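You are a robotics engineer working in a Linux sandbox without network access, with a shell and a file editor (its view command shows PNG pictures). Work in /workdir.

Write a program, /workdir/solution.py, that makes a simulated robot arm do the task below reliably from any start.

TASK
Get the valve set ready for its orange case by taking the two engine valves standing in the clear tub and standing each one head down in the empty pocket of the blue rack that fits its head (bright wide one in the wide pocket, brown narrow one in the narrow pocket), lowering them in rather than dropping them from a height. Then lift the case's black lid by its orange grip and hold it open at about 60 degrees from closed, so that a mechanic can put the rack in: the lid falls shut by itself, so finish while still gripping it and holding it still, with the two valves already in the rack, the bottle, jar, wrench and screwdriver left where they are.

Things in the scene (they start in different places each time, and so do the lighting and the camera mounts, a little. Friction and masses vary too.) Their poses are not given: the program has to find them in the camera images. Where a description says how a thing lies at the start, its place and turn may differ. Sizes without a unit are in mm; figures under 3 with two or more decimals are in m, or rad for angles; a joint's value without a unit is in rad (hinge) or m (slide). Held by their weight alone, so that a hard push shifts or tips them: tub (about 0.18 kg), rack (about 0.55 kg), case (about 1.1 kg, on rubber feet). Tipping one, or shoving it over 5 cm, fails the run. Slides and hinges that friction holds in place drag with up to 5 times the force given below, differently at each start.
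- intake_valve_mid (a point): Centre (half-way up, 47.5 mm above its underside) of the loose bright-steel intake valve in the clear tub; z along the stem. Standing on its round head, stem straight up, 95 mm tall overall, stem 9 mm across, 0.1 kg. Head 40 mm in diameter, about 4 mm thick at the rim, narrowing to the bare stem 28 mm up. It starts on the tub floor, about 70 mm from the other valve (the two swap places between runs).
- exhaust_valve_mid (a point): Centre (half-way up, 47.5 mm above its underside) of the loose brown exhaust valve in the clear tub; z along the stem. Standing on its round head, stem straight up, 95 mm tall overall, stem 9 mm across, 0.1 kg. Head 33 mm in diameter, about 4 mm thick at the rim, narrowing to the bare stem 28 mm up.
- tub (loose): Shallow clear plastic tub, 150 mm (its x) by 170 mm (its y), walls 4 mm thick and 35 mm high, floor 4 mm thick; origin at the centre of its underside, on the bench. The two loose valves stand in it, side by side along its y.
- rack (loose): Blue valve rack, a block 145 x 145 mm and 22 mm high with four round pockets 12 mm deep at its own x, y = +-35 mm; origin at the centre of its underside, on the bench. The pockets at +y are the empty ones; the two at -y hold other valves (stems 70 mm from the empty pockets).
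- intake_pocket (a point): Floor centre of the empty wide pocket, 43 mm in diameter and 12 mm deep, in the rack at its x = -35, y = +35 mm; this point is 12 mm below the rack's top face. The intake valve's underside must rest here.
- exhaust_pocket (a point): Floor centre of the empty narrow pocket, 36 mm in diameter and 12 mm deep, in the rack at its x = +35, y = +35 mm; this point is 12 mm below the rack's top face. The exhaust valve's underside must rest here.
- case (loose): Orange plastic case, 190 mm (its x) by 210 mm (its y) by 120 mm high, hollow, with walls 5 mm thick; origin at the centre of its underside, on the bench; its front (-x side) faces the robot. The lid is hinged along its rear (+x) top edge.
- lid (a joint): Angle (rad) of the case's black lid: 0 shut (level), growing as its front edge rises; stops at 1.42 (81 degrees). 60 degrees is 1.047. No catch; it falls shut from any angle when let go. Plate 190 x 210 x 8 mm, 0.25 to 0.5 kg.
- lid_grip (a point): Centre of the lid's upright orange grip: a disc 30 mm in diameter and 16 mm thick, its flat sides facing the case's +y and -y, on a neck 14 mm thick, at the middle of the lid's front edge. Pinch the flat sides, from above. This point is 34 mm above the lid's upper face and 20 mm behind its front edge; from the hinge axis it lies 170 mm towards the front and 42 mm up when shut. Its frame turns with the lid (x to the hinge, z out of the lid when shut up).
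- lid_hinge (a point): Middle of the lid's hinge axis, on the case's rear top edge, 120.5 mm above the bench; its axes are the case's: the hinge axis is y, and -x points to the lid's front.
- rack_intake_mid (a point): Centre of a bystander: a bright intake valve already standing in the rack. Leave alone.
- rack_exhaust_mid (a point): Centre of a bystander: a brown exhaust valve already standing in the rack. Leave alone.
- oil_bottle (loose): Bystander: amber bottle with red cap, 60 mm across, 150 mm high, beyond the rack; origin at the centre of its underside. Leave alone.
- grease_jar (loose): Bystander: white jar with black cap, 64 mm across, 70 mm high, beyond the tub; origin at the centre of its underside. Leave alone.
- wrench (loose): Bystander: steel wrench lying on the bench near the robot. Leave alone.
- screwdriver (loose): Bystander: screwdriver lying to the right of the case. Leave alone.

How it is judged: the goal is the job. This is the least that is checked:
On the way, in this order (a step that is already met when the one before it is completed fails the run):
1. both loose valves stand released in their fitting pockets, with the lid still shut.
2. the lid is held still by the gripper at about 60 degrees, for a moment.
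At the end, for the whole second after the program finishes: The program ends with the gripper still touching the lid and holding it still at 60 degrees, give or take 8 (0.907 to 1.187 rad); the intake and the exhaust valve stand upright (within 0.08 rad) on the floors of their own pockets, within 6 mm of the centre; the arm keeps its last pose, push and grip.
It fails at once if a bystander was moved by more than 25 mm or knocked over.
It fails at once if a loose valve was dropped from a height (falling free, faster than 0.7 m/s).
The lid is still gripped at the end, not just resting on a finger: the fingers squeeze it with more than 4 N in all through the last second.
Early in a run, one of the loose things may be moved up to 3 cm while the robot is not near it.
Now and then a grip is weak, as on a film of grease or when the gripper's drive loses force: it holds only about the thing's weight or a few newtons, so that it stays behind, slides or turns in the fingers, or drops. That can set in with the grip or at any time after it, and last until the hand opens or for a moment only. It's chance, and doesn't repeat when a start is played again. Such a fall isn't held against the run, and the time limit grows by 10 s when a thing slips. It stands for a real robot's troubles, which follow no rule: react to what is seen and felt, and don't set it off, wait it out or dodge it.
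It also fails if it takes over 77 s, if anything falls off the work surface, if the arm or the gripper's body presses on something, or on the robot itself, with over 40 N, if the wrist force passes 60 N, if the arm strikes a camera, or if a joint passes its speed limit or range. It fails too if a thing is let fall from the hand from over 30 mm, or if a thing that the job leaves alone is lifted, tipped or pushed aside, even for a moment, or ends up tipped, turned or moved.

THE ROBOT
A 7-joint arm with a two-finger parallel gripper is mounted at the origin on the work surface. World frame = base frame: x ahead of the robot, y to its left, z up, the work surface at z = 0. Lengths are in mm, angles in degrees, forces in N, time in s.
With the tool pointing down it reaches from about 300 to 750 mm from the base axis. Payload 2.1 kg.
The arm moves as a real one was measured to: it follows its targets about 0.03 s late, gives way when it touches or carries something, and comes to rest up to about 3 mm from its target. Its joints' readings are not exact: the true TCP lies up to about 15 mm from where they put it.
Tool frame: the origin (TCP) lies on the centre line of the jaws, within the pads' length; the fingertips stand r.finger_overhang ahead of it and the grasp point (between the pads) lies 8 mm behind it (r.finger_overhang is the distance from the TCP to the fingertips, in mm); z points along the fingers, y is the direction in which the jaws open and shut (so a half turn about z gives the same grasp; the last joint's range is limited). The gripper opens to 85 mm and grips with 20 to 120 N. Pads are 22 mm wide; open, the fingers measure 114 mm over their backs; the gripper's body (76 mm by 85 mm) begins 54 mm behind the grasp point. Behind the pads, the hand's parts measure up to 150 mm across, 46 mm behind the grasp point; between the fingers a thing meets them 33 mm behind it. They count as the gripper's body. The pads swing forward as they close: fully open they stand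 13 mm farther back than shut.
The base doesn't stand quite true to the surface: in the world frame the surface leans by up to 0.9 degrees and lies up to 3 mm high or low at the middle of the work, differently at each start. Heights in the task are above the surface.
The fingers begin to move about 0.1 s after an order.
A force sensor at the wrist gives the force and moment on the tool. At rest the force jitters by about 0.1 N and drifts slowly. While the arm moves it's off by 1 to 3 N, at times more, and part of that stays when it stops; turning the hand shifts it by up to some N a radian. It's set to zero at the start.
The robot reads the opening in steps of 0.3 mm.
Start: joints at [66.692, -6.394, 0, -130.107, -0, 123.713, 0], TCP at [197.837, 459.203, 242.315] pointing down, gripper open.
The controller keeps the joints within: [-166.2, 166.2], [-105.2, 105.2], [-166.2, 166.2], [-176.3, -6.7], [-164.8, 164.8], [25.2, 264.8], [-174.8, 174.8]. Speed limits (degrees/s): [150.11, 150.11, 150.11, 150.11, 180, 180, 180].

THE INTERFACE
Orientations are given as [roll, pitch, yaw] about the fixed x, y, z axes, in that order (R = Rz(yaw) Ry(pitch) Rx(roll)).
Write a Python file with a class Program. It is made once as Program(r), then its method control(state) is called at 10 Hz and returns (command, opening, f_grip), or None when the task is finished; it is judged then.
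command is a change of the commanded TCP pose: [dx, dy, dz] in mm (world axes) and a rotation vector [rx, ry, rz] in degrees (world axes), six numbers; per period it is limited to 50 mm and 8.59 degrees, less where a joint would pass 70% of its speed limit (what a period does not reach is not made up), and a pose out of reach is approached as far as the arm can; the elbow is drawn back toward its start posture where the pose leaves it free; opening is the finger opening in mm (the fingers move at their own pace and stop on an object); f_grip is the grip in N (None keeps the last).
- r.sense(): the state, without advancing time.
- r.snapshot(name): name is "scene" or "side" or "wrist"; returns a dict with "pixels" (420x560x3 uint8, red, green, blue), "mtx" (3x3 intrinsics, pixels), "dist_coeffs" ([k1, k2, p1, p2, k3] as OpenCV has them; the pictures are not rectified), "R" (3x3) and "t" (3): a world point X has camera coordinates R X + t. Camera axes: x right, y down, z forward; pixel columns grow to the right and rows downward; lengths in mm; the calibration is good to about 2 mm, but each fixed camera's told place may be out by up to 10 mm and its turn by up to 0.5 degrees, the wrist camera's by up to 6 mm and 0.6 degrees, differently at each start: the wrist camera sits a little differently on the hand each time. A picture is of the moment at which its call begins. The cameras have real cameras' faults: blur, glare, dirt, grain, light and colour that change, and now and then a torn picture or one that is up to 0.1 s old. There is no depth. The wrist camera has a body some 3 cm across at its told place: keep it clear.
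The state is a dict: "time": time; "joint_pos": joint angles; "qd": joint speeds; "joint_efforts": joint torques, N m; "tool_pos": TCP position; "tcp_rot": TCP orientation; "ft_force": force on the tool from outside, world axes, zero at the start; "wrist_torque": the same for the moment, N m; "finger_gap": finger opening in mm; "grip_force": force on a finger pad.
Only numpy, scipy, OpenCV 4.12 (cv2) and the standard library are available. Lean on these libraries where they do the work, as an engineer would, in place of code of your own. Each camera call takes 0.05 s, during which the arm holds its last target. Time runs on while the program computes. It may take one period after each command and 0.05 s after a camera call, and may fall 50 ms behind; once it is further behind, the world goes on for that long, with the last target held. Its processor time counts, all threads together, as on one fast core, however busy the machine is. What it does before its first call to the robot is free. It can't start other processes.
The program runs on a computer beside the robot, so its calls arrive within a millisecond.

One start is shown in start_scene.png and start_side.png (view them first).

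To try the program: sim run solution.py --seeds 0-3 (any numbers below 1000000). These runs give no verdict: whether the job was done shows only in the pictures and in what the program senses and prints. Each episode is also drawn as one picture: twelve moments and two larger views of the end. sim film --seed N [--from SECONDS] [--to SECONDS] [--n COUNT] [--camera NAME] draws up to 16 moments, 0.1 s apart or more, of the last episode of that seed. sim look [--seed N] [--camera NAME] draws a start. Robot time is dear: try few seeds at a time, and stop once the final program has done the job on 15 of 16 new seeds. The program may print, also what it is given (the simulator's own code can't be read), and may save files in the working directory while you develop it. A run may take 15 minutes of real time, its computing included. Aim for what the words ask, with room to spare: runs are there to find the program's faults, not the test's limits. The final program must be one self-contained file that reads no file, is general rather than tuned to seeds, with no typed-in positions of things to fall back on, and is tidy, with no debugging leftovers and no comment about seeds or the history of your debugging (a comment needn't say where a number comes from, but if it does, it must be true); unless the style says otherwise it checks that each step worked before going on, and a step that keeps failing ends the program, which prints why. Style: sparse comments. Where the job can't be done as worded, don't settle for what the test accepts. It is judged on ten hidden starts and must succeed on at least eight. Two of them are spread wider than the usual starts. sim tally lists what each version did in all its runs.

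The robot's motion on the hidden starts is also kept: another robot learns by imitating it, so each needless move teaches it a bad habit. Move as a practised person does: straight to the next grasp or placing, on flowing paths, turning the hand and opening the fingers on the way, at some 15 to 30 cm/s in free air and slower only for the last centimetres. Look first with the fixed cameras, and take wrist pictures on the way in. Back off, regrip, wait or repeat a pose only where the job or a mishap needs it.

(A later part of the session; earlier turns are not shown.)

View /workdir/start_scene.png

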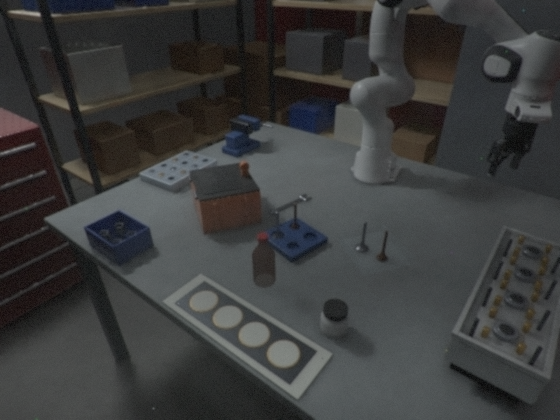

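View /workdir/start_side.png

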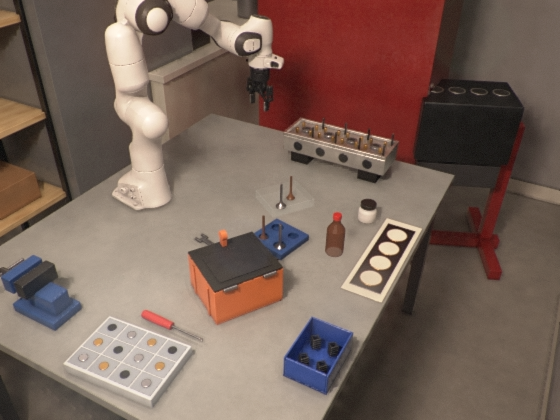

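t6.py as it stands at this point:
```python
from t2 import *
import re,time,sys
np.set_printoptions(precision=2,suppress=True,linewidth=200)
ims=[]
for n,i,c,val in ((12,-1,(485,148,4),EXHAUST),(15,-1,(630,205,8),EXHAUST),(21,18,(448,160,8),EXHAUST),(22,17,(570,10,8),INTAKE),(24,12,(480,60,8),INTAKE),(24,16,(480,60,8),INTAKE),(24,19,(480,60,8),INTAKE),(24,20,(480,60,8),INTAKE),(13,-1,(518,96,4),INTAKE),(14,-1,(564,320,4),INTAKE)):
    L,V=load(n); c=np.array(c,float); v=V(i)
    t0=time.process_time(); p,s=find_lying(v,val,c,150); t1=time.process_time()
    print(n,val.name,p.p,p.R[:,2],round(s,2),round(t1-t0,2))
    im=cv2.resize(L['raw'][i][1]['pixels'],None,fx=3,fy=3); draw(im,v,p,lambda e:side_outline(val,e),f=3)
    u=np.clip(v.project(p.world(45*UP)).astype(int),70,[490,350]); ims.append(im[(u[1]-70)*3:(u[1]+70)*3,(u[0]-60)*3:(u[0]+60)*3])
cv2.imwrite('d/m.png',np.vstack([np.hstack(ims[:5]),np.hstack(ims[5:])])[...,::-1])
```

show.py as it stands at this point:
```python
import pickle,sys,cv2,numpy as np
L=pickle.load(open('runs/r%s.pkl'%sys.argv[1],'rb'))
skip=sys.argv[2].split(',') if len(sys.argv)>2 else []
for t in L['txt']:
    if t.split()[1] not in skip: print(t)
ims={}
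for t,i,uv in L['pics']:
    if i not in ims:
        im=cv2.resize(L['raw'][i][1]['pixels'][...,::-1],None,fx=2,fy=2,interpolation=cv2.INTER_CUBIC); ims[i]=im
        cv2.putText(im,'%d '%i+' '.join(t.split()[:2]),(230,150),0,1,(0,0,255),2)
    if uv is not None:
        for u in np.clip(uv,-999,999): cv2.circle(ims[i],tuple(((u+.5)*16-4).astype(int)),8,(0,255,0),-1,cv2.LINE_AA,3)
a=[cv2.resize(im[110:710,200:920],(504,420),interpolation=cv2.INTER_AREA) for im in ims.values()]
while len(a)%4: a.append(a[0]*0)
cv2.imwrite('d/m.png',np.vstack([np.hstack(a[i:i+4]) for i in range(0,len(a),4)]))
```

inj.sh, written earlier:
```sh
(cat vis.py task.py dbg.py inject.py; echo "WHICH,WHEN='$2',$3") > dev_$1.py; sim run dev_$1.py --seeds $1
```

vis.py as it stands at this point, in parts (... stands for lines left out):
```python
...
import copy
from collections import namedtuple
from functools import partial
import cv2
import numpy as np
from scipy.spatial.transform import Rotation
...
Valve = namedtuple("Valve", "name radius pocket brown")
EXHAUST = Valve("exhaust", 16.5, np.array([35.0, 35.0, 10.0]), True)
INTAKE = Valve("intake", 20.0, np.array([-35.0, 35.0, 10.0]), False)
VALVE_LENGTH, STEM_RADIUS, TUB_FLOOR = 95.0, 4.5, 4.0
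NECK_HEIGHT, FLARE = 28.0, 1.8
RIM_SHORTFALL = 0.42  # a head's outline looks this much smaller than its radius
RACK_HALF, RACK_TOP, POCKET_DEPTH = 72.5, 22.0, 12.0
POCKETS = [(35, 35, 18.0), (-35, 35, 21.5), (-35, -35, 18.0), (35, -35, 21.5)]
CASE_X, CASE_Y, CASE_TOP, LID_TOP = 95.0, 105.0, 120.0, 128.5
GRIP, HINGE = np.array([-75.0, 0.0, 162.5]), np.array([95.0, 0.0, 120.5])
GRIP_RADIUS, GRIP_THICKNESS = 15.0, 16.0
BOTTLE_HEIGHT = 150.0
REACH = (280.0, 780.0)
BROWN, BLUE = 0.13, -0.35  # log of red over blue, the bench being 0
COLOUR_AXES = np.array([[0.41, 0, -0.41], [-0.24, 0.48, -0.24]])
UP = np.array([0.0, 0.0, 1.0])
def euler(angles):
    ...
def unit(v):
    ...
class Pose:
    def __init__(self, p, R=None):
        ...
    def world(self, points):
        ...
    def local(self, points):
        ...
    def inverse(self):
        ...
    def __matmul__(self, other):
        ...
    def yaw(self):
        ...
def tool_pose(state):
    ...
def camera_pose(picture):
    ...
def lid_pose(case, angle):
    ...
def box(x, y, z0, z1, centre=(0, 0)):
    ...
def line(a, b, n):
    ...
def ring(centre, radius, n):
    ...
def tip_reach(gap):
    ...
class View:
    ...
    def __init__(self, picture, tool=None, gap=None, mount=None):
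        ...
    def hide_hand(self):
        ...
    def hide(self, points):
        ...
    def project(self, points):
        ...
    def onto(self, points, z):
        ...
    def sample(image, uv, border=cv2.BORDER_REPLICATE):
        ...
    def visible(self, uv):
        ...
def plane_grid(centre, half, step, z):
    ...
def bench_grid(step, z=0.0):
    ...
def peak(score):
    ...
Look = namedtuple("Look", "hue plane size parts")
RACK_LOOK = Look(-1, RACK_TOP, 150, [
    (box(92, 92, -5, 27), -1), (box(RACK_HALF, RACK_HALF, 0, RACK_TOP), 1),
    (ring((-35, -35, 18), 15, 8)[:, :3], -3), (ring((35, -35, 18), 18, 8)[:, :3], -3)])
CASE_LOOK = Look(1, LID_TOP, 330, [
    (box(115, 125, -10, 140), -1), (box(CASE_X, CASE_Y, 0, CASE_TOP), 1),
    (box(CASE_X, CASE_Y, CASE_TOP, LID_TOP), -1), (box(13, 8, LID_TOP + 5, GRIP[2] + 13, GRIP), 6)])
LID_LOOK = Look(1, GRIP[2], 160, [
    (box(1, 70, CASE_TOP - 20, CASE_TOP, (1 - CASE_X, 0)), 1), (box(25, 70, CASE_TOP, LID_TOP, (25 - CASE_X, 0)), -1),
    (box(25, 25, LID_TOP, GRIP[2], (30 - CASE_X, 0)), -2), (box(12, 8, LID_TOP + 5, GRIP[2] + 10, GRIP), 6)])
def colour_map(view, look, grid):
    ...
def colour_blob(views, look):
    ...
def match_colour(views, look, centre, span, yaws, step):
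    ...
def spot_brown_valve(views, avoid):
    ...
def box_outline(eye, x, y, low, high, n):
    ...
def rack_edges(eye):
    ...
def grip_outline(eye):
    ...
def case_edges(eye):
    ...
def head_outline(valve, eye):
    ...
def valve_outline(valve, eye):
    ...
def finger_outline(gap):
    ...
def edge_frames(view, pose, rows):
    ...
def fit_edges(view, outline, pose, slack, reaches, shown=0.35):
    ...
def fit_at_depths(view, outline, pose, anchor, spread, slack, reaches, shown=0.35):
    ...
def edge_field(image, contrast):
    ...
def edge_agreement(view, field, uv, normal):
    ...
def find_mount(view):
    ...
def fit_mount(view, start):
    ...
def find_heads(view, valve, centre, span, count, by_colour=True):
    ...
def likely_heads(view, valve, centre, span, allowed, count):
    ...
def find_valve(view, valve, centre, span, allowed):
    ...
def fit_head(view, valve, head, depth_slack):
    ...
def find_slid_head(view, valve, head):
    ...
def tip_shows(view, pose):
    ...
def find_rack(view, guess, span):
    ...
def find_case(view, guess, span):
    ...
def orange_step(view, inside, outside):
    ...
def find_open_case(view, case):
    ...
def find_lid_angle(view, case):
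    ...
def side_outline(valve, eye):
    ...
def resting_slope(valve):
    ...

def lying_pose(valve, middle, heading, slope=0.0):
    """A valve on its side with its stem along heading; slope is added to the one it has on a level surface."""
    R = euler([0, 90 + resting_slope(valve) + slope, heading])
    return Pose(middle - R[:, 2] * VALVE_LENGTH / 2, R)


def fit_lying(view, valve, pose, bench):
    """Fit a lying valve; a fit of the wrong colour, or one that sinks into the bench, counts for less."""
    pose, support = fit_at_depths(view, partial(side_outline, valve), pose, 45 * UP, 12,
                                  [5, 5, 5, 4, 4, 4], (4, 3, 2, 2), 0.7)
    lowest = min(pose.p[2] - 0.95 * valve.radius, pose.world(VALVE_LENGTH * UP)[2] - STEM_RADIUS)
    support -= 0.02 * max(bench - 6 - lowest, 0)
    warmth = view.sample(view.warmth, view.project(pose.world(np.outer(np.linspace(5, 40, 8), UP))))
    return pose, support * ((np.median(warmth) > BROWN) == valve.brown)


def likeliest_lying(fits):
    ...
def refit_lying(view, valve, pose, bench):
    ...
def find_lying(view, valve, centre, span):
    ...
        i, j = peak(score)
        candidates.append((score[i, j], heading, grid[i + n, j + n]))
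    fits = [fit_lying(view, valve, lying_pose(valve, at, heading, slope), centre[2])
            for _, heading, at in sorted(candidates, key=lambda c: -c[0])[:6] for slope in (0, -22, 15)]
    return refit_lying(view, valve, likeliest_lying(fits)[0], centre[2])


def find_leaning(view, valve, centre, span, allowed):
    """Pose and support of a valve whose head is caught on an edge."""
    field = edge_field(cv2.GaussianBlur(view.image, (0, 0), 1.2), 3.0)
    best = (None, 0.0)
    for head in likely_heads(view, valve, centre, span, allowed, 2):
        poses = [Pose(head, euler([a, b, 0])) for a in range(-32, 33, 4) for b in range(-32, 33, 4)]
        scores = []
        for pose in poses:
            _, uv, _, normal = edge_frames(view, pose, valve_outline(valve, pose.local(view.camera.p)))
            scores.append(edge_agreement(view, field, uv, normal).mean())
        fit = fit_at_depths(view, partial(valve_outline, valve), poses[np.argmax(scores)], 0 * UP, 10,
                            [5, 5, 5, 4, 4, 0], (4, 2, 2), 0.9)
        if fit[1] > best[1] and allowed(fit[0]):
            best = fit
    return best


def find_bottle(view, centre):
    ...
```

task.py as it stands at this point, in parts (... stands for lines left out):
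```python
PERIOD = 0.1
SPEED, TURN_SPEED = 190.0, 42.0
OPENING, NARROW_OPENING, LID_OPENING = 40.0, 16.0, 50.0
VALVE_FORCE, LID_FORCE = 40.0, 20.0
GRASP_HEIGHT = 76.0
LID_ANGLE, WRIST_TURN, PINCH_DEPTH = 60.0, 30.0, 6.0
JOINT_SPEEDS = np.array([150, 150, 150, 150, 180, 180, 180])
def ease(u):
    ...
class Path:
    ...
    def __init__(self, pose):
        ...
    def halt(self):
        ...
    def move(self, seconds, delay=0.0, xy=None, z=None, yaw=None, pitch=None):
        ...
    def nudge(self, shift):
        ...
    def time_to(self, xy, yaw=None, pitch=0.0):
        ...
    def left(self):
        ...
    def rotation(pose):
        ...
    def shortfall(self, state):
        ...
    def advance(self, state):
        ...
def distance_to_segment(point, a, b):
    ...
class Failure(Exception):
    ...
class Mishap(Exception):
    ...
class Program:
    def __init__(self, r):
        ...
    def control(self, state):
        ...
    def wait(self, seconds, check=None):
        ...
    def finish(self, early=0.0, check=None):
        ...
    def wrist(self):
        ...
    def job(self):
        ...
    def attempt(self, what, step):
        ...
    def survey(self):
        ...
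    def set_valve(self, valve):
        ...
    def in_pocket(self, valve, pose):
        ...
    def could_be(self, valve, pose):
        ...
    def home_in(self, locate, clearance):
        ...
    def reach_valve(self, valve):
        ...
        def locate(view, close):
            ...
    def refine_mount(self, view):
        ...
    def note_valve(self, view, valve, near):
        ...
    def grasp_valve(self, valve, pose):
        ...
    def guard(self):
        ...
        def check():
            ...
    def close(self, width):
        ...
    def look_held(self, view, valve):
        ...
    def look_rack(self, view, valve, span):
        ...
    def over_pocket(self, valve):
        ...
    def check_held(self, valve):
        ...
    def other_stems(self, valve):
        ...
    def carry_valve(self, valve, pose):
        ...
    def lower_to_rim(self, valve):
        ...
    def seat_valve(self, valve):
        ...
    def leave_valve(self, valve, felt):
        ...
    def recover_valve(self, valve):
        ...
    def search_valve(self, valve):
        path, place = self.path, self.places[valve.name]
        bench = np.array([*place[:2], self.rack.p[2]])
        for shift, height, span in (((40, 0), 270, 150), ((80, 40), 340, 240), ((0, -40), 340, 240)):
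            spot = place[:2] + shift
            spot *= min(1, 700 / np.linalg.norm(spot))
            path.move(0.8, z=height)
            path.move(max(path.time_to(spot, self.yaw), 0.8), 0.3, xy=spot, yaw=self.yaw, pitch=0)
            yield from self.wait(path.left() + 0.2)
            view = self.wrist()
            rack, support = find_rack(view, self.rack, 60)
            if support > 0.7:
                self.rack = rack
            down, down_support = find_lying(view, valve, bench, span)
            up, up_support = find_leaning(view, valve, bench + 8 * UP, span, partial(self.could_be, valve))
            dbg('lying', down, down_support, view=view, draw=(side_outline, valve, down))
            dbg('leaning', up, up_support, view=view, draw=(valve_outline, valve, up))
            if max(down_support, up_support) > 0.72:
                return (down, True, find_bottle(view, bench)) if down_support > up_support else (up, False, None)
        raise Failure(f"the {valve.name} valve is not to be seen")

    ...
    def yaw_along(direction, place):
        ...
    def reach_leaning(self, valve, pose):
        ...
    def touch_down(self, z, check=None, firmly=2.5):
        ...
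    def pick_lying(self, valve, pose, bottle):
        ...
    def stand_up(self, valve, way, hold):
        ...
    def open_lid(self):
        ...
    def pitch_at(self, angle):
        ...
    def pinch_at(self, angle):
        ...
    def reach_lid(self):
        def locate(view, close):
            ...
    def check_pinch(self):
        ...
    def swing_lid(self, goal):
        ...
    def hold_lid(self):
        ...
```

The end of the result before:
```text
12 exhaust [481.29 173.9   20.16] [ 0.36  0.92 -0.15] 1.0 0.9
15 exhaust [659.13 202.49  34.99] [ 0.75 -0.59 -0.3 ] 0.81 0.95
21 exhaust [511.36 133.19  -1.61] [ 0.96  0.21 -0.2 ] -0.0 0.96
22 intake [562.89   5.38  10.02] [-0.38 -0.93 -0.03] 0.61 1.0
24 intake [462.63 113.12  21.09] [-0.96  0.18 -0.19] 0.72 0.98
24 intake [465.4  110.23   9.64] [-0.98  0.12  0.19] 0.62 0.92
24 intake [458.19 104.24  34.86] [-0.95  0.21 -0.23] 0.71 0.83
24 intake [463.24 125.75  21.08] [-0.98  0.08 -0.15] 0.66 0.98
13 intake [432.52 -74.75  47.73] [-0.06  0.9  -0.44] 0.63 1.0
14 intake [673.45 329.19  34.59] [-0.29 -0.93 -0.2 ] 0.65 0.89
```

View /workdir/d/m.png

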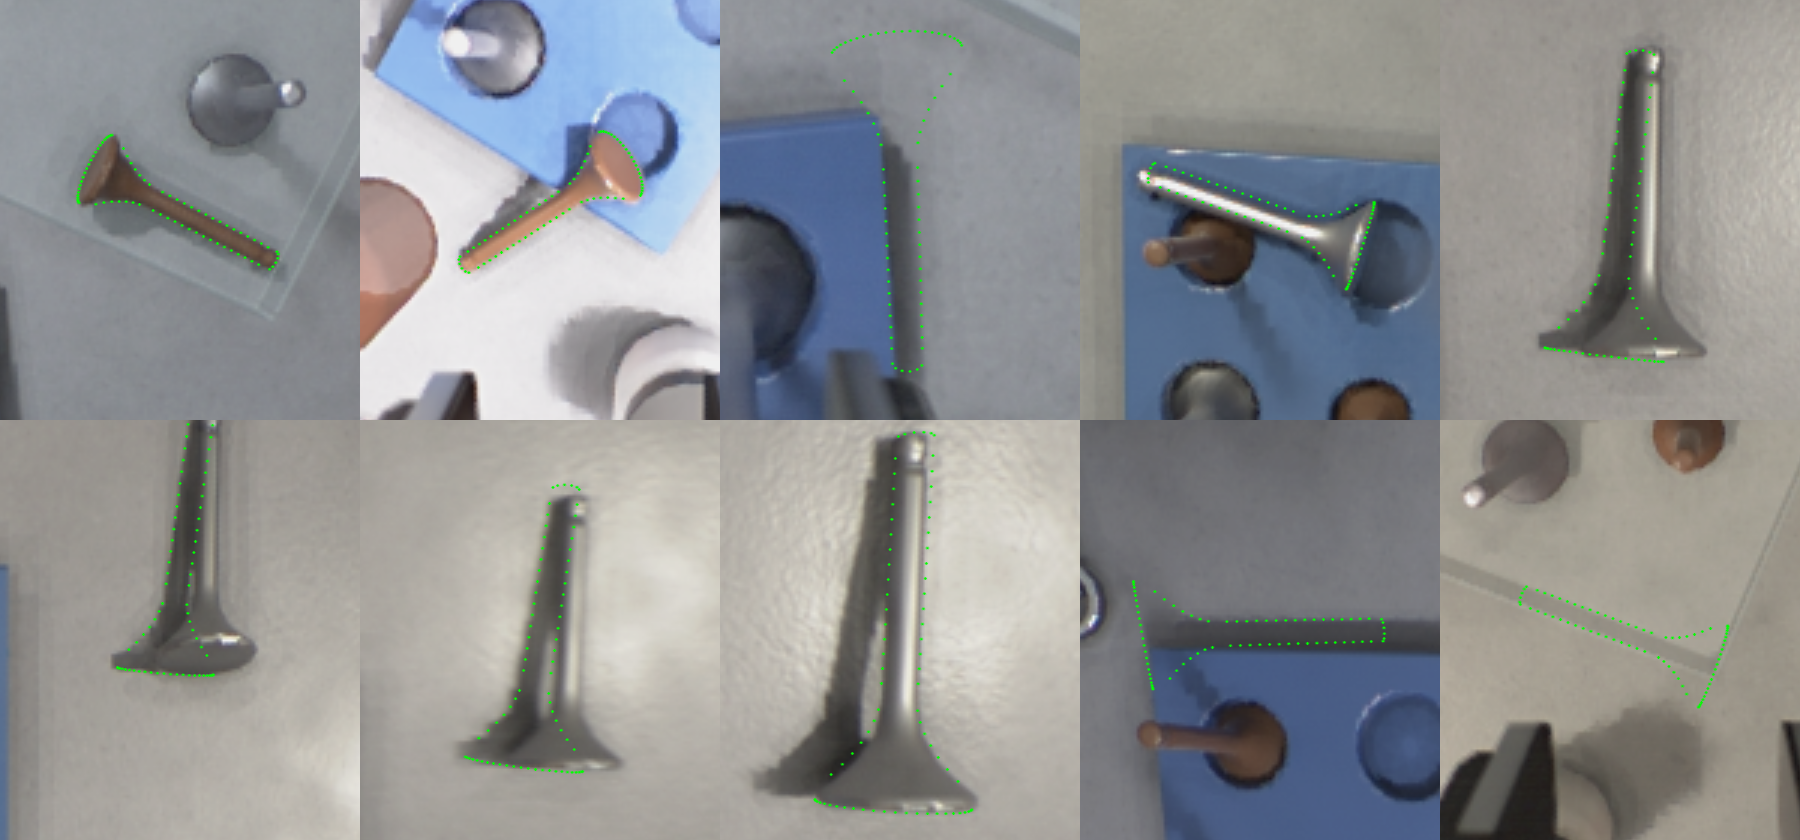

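```bash
cd /workdir; python3 - <<'E'
s=open('vis.py').read()
def sub(a,b):
    global s
    assert a in s,a
    s=s.replace(a,b)
def rep(a,b,new):
    global s
    i=s.index(a); j=s.index(b,i); s=s[:i]+new+s[j:]
rep("def fit_lying","def find_leaning",'''def stem_marks(view, valve, points, across):
    """1 where points look like the middle of this valve's stem: brown, or a highlight with darker steel on both sides."""
    if valve.brown:
        return np.clip(view.sample(view.warmth, view.project(points)) / BROWN - 0.5, 0, 1)
    light = np.array([view.sample(view.image, view.project(points + d * across))[..., 0] for d in np.linspace(-4.5, 4.5, 7)])
    return np.clip((light[2:5].max(0) - np.maximum(light[:2].min(0), light[5:].min(0))) / 25, 0, 1)


def fit_lying(view, valve, pose, bench):
    """Fit a lying valve; a fit without the stem's marks, or one that sinks into the bench, counts for less."""
    pose, support = fit_at_depths(view, partial(side_outline, valve), pose, 45 * UP, 12,
                                  [4, 4, 5, 4, 4, 3], (3, 3, 2, 2), 0.7)
    lowest = min(pose.p[2] - 0.95 * valve.radius, pose.world(VALVE_LENGTH * UP)[2] - STEM_RADIUS)
    stem = pose.world(np.outer(np.linspace(30, 88, 12), UP))
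    marks = stem_marks(view, valve, stem, unit(np.cross(pose.R[:, 2], view.camera.p - stem[6]))).mean()
    return pose, 0.65 * support + 0.35 * marks - 0.02 * max(bench - 6 - lowest, 0)


def likeliest_lying(fits):
    return max(fits, key=lambda fit: fit[1] - 0.2 * abs(fit[0].R[2, 2] + 0.15))


def refit_lying(view, valve, pose, bench):
    across = unit(np.cross(pose.R[:, 2], UP))
    starts = [Pose(pose.p + aside * across, euler([0, 0, turn]) @ pose.R) for turn in (0, -3, 3) for aside in (0, -3, 3)]
    return likeliest_lying([fit_lying(view, valve, start, bench) for start in starts])


def find_lying(view, valve, centre, span):
    """Pose and support of a valve lying near centre, which is on the bench."""
    step, n = 1.5, 42
    middle = centre + 14 * UP
    grid = plane_grid(middle, span + n * step, step, middle[2])
    uv = view.project(grid)
    top, seen = cv2.GaussianBlur(view.sample(view.image, uv), (0, 0), 0.8), view.visible(uv)
    if valve.brown:
        marks = stem_marks(view, valve, grid, None)
    else:
        marks = np.clip(cv2.morphologyEx(top[..., 0], cv2.MORPH_TOPHAT, np.ones((5, 5), np.uint8)) / 25, 0, 1)
    maps = [np.float32(layer * seen) for layer in (*edge_field(top, 3.0), marks)]
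    candidates = []
    for heading in range(0, 360, 4):
        pose = lying_pose(valve, middle, heading)
        rows = side_outline(valve, pose.local(middle + 300 * UP))
        along = rows[:, 3:] @ pose.R.T
        angle = 2 * np.arctan2(along[:, 0], -along[:, 1])
        layers = [(rows[:, :3], np.cos(angle)), (rows[:, :3], np.sin(angle)), (np.outer(np.linspace(30, 88, 20), UP), 0.35)]
        score = 0
        for layer, (points, weights) in zip(maps, layers):
            at = np.round((pose.world(points) - middle)[:, :2] / step).astype(int) + n
            shape = np.zeros((2 * n + 1, 2 * n + 1), np.float32)
            np.add.at(shape, (at[:, 1], at[:, 0]), weights / len(at))
            score = score + cv2.matchTemplate(layer, shape, cv2.TM_CCORR)
        i, j = peak(score)
        candidates.append((score[i, j], heading, grid[i + n, j + n]))
    fits = [fit_lying(view, valve, lying_pose(valve, at, heading, slope), centre[2])
            for _, heading, at in sorted(candidates, key=lambda c: -c[0])[:6] for slope in (0, -22, 15)]
    return refit_lying(view, valve, likeliest_lying(fits)[0], centre[2])


''')
open('vis.py','w').write(s)
E
sed -i 's/(21,18,/(21,17,/' t6.py; python3 t6.py
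```

View /workdir/d/m.png

```text
12 exhaust [481.3  173.88  20.08] [ 0.36  0.92 -0.15] 1.0 1.22
15 exhaust [659.1  202.49  34.71] [ 0.75 -0.59 -0.3 ] 0.87 1.35
21 exhaust [556.54  34.27  18.84] [ 0.86 -0.49 -0.12] 0.57 1.4
22 intake [565.97   5.32  22.34] [-0.37 -0.93  0.01] 0.71 1.53
24 intake [463.44 129.74  25.26] [-0.98  0.06 -0.18] 0.83 1.22
24 intake [463.9  116.58  50.96] [-0.94  0.06 -0.33] 0.6 1.37
24 intake [462.12 121.75  29.44] [-0.97  0.1  -0.23] 0.63 1.33
24 intake [463.44 127.45  20.36] [-0.99  0.05 -0.15] 0.76 1.33
13 intake [432.24 -76.36  45.82] [-0.05  0.93 -0.37] 0.41 1.24
14 intake [611.56 173.53  35.17] [ 0.44  0.86 -0.27] 0.41 1.33
```

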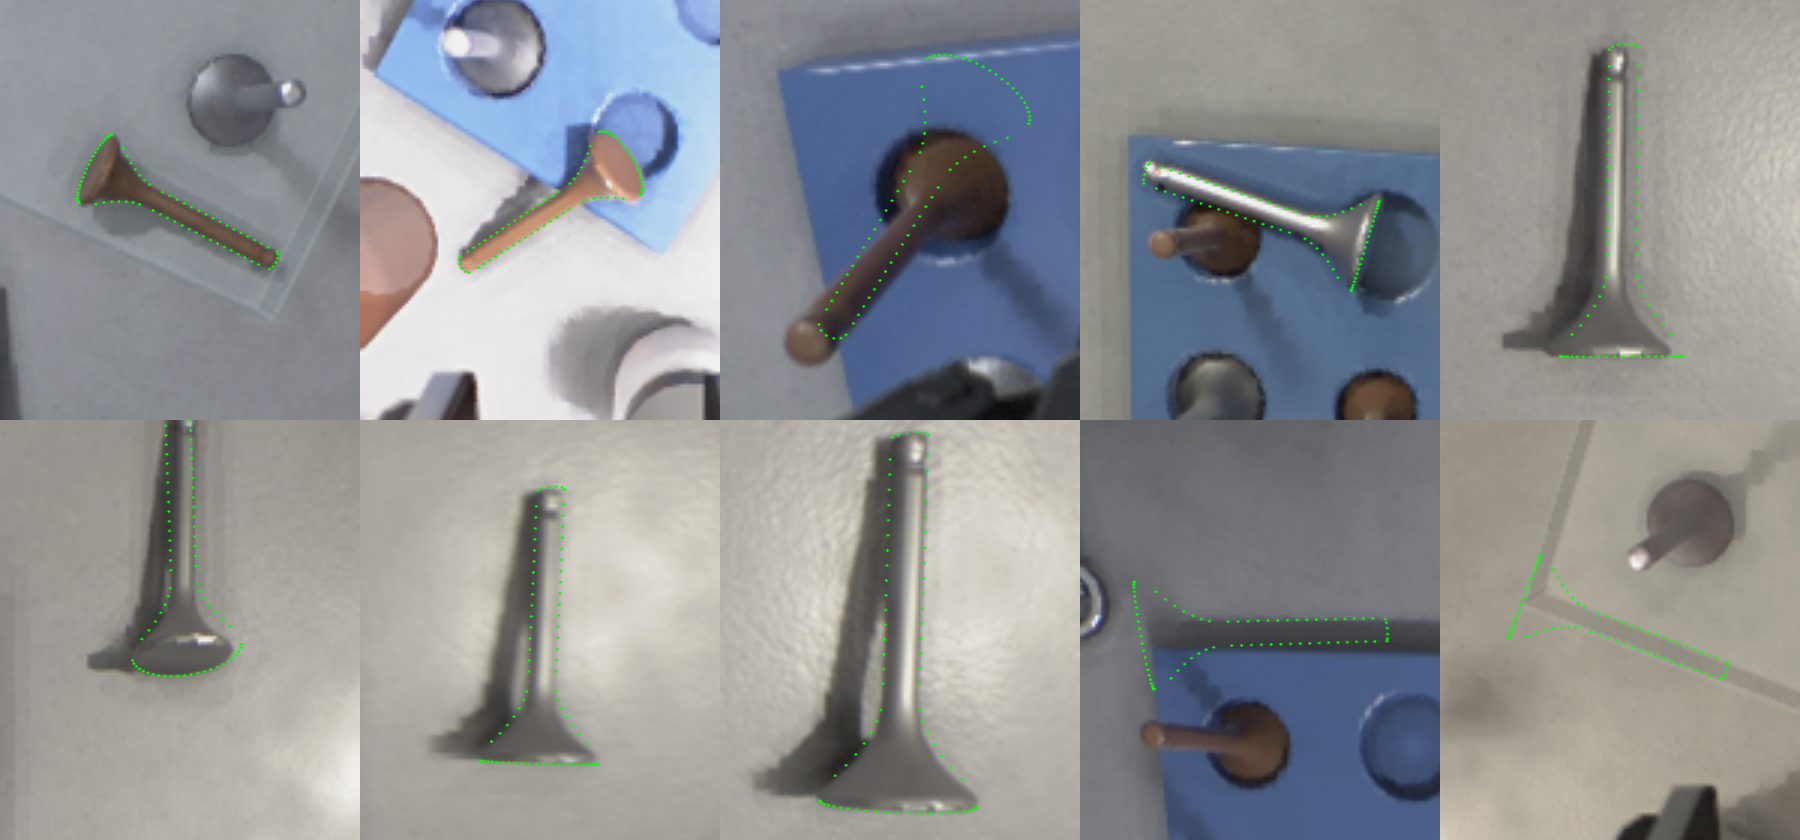

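```bash
cd /workdir; python3 - <<'E'
s=open('task.py').read()
a='''            if max(down_support, up_support) > 0.72:
                return (down, True, find_bottle(view, bench)) if down_support > up_support else (up, False, None)
'''
assert a in s
s=s.replace(a,'''            if down_support > 0.6 and up_support < max(down_support, 0.8):
                return down, True, find_bottle(view, bench)
            if up_support > 0.72:
                return up, False, None
''')
open('task.py','w').write(s)
E
cat > inj2.py <<'E'

_P2 = Program
class Program(_P2):
    a = b = False
    def seat_valve(s, valve):
        if valve is EXHAUST and not s.a:
            s.a = True
            s.path.move(0.4, xy=s.path.goal[:2] + [4, 6]); yield from s.wait(0.5)
            yield from s.touch_down(s.path.goal[2] - 25)
            raise Mishap('injected')
        return (yield from super().seat_valve(valve))
    def carry_valve(s, valve, pose):
        if valve is INTAKE and not s.b: s.b = True; s.held = s.held - [0, 0, 12]
        yield from super().carry_valve(valve, pose)
E
cat vis.py task.py dbg.py injlid.py > devl.py; cat vis.py task.py dbg.py inj2.py > dev2.py; (sim run devl.py --seeds 30 & sleep 6; sh inj.sh 32 intake 15 & sleep 6; sim run dev2.py --seeds 33 & wait) | grep -v drawn
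```

```text
seed 30: ran (27.35 s, 0.1 s of it while the program computed)
  peaks (forces smoothed over 0.04 s; joint_speed as a share of its limit): {'wrist_N': 5.13, 'joint_speed': 0.43}
  printed:
    Trouble opening the lid: the fingers lost their force
    Both valves are in the rack and the lid is held at 61 degrees.
    log 25
1 run
seed 33: ran (22.1 s, 1.75 s of it while the program computed)
  peaks (forces smoothed over 0.04 s; joint_speed as a share of its limit): {'wrist_N': 2.7, 'joint_speed': 0.35}
  printed:
    Trouble setting the exhaust valve: injected
    Stopped: the exhaust valve lies where the hand can't get at it
    log 26
1 run
seed 32: ran (57.44 s, 1.09 s of it while the program computed)
  peaks (forces smoothed over 0.04 s; joint_speed as a share of its limit): {'wrist_N': 7.63, 'joint_speed': 0.59}
  printed:
    Trouble setting the intake valve: it slipped out of the fingers
    Both valves are in the rack and the lid is held at 60 degrees.
    log 27
1 run
```

```bash
cd /workdir; python3 show.py 25 seat,swing,mount,mount2 | sed -n 13,30p; python3 show.py 27 seat,swing,mount,mount2,held0 | tail -32; cp d/m.png d/m2.png; python3 show.py 26 seat,swing,mount,mount2,held0
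```

View /workdir/d/m.png

View /workdir/d/m2.png

```text
6.15 rack [507.6  -9.3   4.6][-0.7 -0.7  4.2] 0.90 [539.8  28.2  14.6]
7.50 seated [-0.6 -1.   2.2] [-0.6 -0.6  4.8]
7.80 left [540.5  29.3  13.9][-1.1 -1.6  4.2] 0.80 [ 0.7  1.1 -0.7] 36.12 True True
9.55 valve [590.3 321.5   5.1][-0.6 -1.1  0. ] 0.68
10.10 valve [590.7 321.8   4.7][-0.3 -1.1  0. ] 0.80
11.25 closed 7.56 41.06
11.25 held0 [ 1.1  0.1 75.9] 0.72
11.25 held [ 1.   0.2 75.7] 0.69
13.20 held0 [ 1.5 -0.  76. ] 0.57
13.20 held [ 1.5 -0.  75.8] 0.52
13.85 held0 [ 1.   0.4 75.2] 0.79
13.85 held [ 1.1  0.4 75.5] 0.79
13.85 rack [507.8  -9.    4.1][-0.6 -0.7  4.1] 0.80 [470.3  23.5  13.2]
15.30 seated [-0.9 -0.3  4.2] [-0.5 -0.3  5.2]
15.60 left [470.4  23.7  13.3][-1.  -1.6  4.1] 0.70 [0.1 0.2 0.1] 35.84 True True
17.45 case [ 563.5 -277.8    5.3][ -0.3  -0.6 -12.9] 0.90 [ 488.8 -259.9  166.9] -25.41
18.00 case [ 563.7 -278.8    5.6][ -0.9  -1.2 -13.2] 0.80 [ 488.1 -258.4  166.5] -25.41
19.15 closed 15.68 22.84
7.87 seated [-0.6 -0.8  1.5] [-0.7 -0.1  6.1]
8.17 left [530.    5.2  17.7][-0.9 -1.3 -2.7] 0.70 [-0.1 -0.2 -0.4] 36.12 True True
10.12 valve [564.2 341.7  20.5][-0.4 -0.   0. ] 0.82
10.67 valve [566.  343.4  13.9][-0.1 -1.8  0. ] 0.94
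11.82 closed 7.56 39.90
11.82 held [ 1.6  0.1 75.6] 0.94
14.47 valve [440.1 101.1  24.1][-0.4  0.  -0. ] 0.36
14.92 valve [435.1 106.4  27.2][0.1 0.9 0. ] 0.36
15.37 valve [439.5 101.1  26.5][-0.1  0.5 -0. ] 0.37
16.72 lying [466.  124.1  21.2][-174.1   80.4    4.4] 0.65
16.72 leaning [450.  129.8  16. ][  2.7 -10.8   0.3] 0.58
19.32 lying [463.4 128.7  27.6][-176.9   77.5    2.5] 0.67 50
23.84 touched [-0.3  0.4  0.8] [-0.9  0.5  0.1]
24.04 closed 7.00 40.60
33.24 leant [ 0.2 -0.4 -0.3] 18.28
33.49 closed 7.00 40.19
36.69 upright [ 97.8 483.4  18.5] 4.89
38.34 stood [ 97.8 484.2   0.6] 4.89
42.24 valve [ 96.6 487.1   4.5][ 0.7 -1.  -0. ] 0.93
42.79 valve [ 96.2 487.3   4.3][ 0.7 -1.  -0. ] 0.94
43.94 closed 7.56 39.72
43.94 held [ 0. -0. 76.] 0.93
47.39 held [-0.2 -0.1 76. ] 0.91
48.04 held [-0.2 -0.1 75.8] 0.99
48.04 rack [493.8 -27.    6.9][-0.2 -0.6 -2.9] 0.86 [460.5   9.8  16.4]
49.29 seated [-0.3 -0.1 -0.1] [-2.7 -0.2 10.6]
49.59 left [460.1   8.8  16.1][-1.1 -0.9 -2.9] 0.76 [-0.5 -1.  -0.3] 35.84 True False
51.44 case [ 618.6 -292.9    7.2][-0.  -1.2 -4.1] 0.86 [ 540.4 -287.2  168.1] -33.28
51.99 case [ 615.3 -293.4    7.1][-0.7 -1.1 -4.6] 0.90 [ 537.6 -285.2  168.2] -33.28
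53.14 closed 15.68 22.46
55.74 end 60.25 0.81 [ 1. -0. -0.] [-0.2 -0.3  0.5] [-1.7  0.3  1.3]
56.09 end 60.25 0.80 [ 1. -0. -0.] [-0.2 -0.3  0.5] [-1.7  0.4  1.2]
0.00 survey [496. -37.   0.][ 0.  0. 10.] 0.61 [ 568. -282.    0.][0. 0. 6.] 0.69 [468. 264.   4.] 0.73
1.87 valve [478.5 267.5   3. ][ 0.1 -0.1 -0. ] 0.99
2.42 valve [476.9 267.    7.2][-0.  -0.3 -0. ] 0.97
2.42 other [470.7 198.6   8.1][-0.1 -0.3  0. ] 0.96
3.57 closed 7.56 38.89
3.57 held [-0.1  0.1 74.6] 1.00
5.62 held [ 0.   0.2 74.4] 0.94
5.62 rack [511.6 -35.2   6. ][-0.3  0.  11.1] 0.94 [539.2   5.9  15.8]
6.57 held [-0.6  0.  74.2] 0.94
6.57 rack [511.2 -35.1   6. ][-0.3 -0.1 11.1] 0.90 [538.8   6.1  15.9]
9.02 valve [545.   10.2   6.4][0.  0.1 0. ] 0.45
9.47 valve [540.9   2.9  22.6][0.7 0.4 0. ] 0.50
9.92 valve [543.4   1.3  10.4][ 0.  -0.1  0. ] 0.50
11.27 lying [539.1   1.2  45.2][179.7  81.3  56.5] 0.80
11.27 leaning [541.9  -0.6   5.9][ 11.8 -17.7   0. ] 0.66
13.16 valve [470.  195.3  15. ][-0.3 -0.8  0. ] 0.72
13.71 valve [470.2 197.6   9.4][-0.3 -0.5  0. ] 0.98
14.86 closed 7.56 39.76
14.86 held [ 0.6  0.2 76.1] 1.00
16.21 held [ 0.4  0.3 75.1] 1.00
16.86 held [ 0.4  0.1 75.1] 0.81
16.86 rack [511.3 -34.6   5.9][-0.3  0.1 10.9] 0.92 [470.3  -6.9  15.8]
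18.01 seated [-0.5 -0.2 -0.1] [-0.4 -0.2  2.1]
18.31 left [469.9  -6.6  16.5][-0.4  0.  10.9] 0.75 [-0.4  0.3  0.7] 36.68 True True
19.96 lying [542.5   0.7  27.9][175.6  85.8  50.4] 0.82
19.96 leaning [541.1   2.   26.5][ 16.5 -20.8  -0.2] 0.64
```

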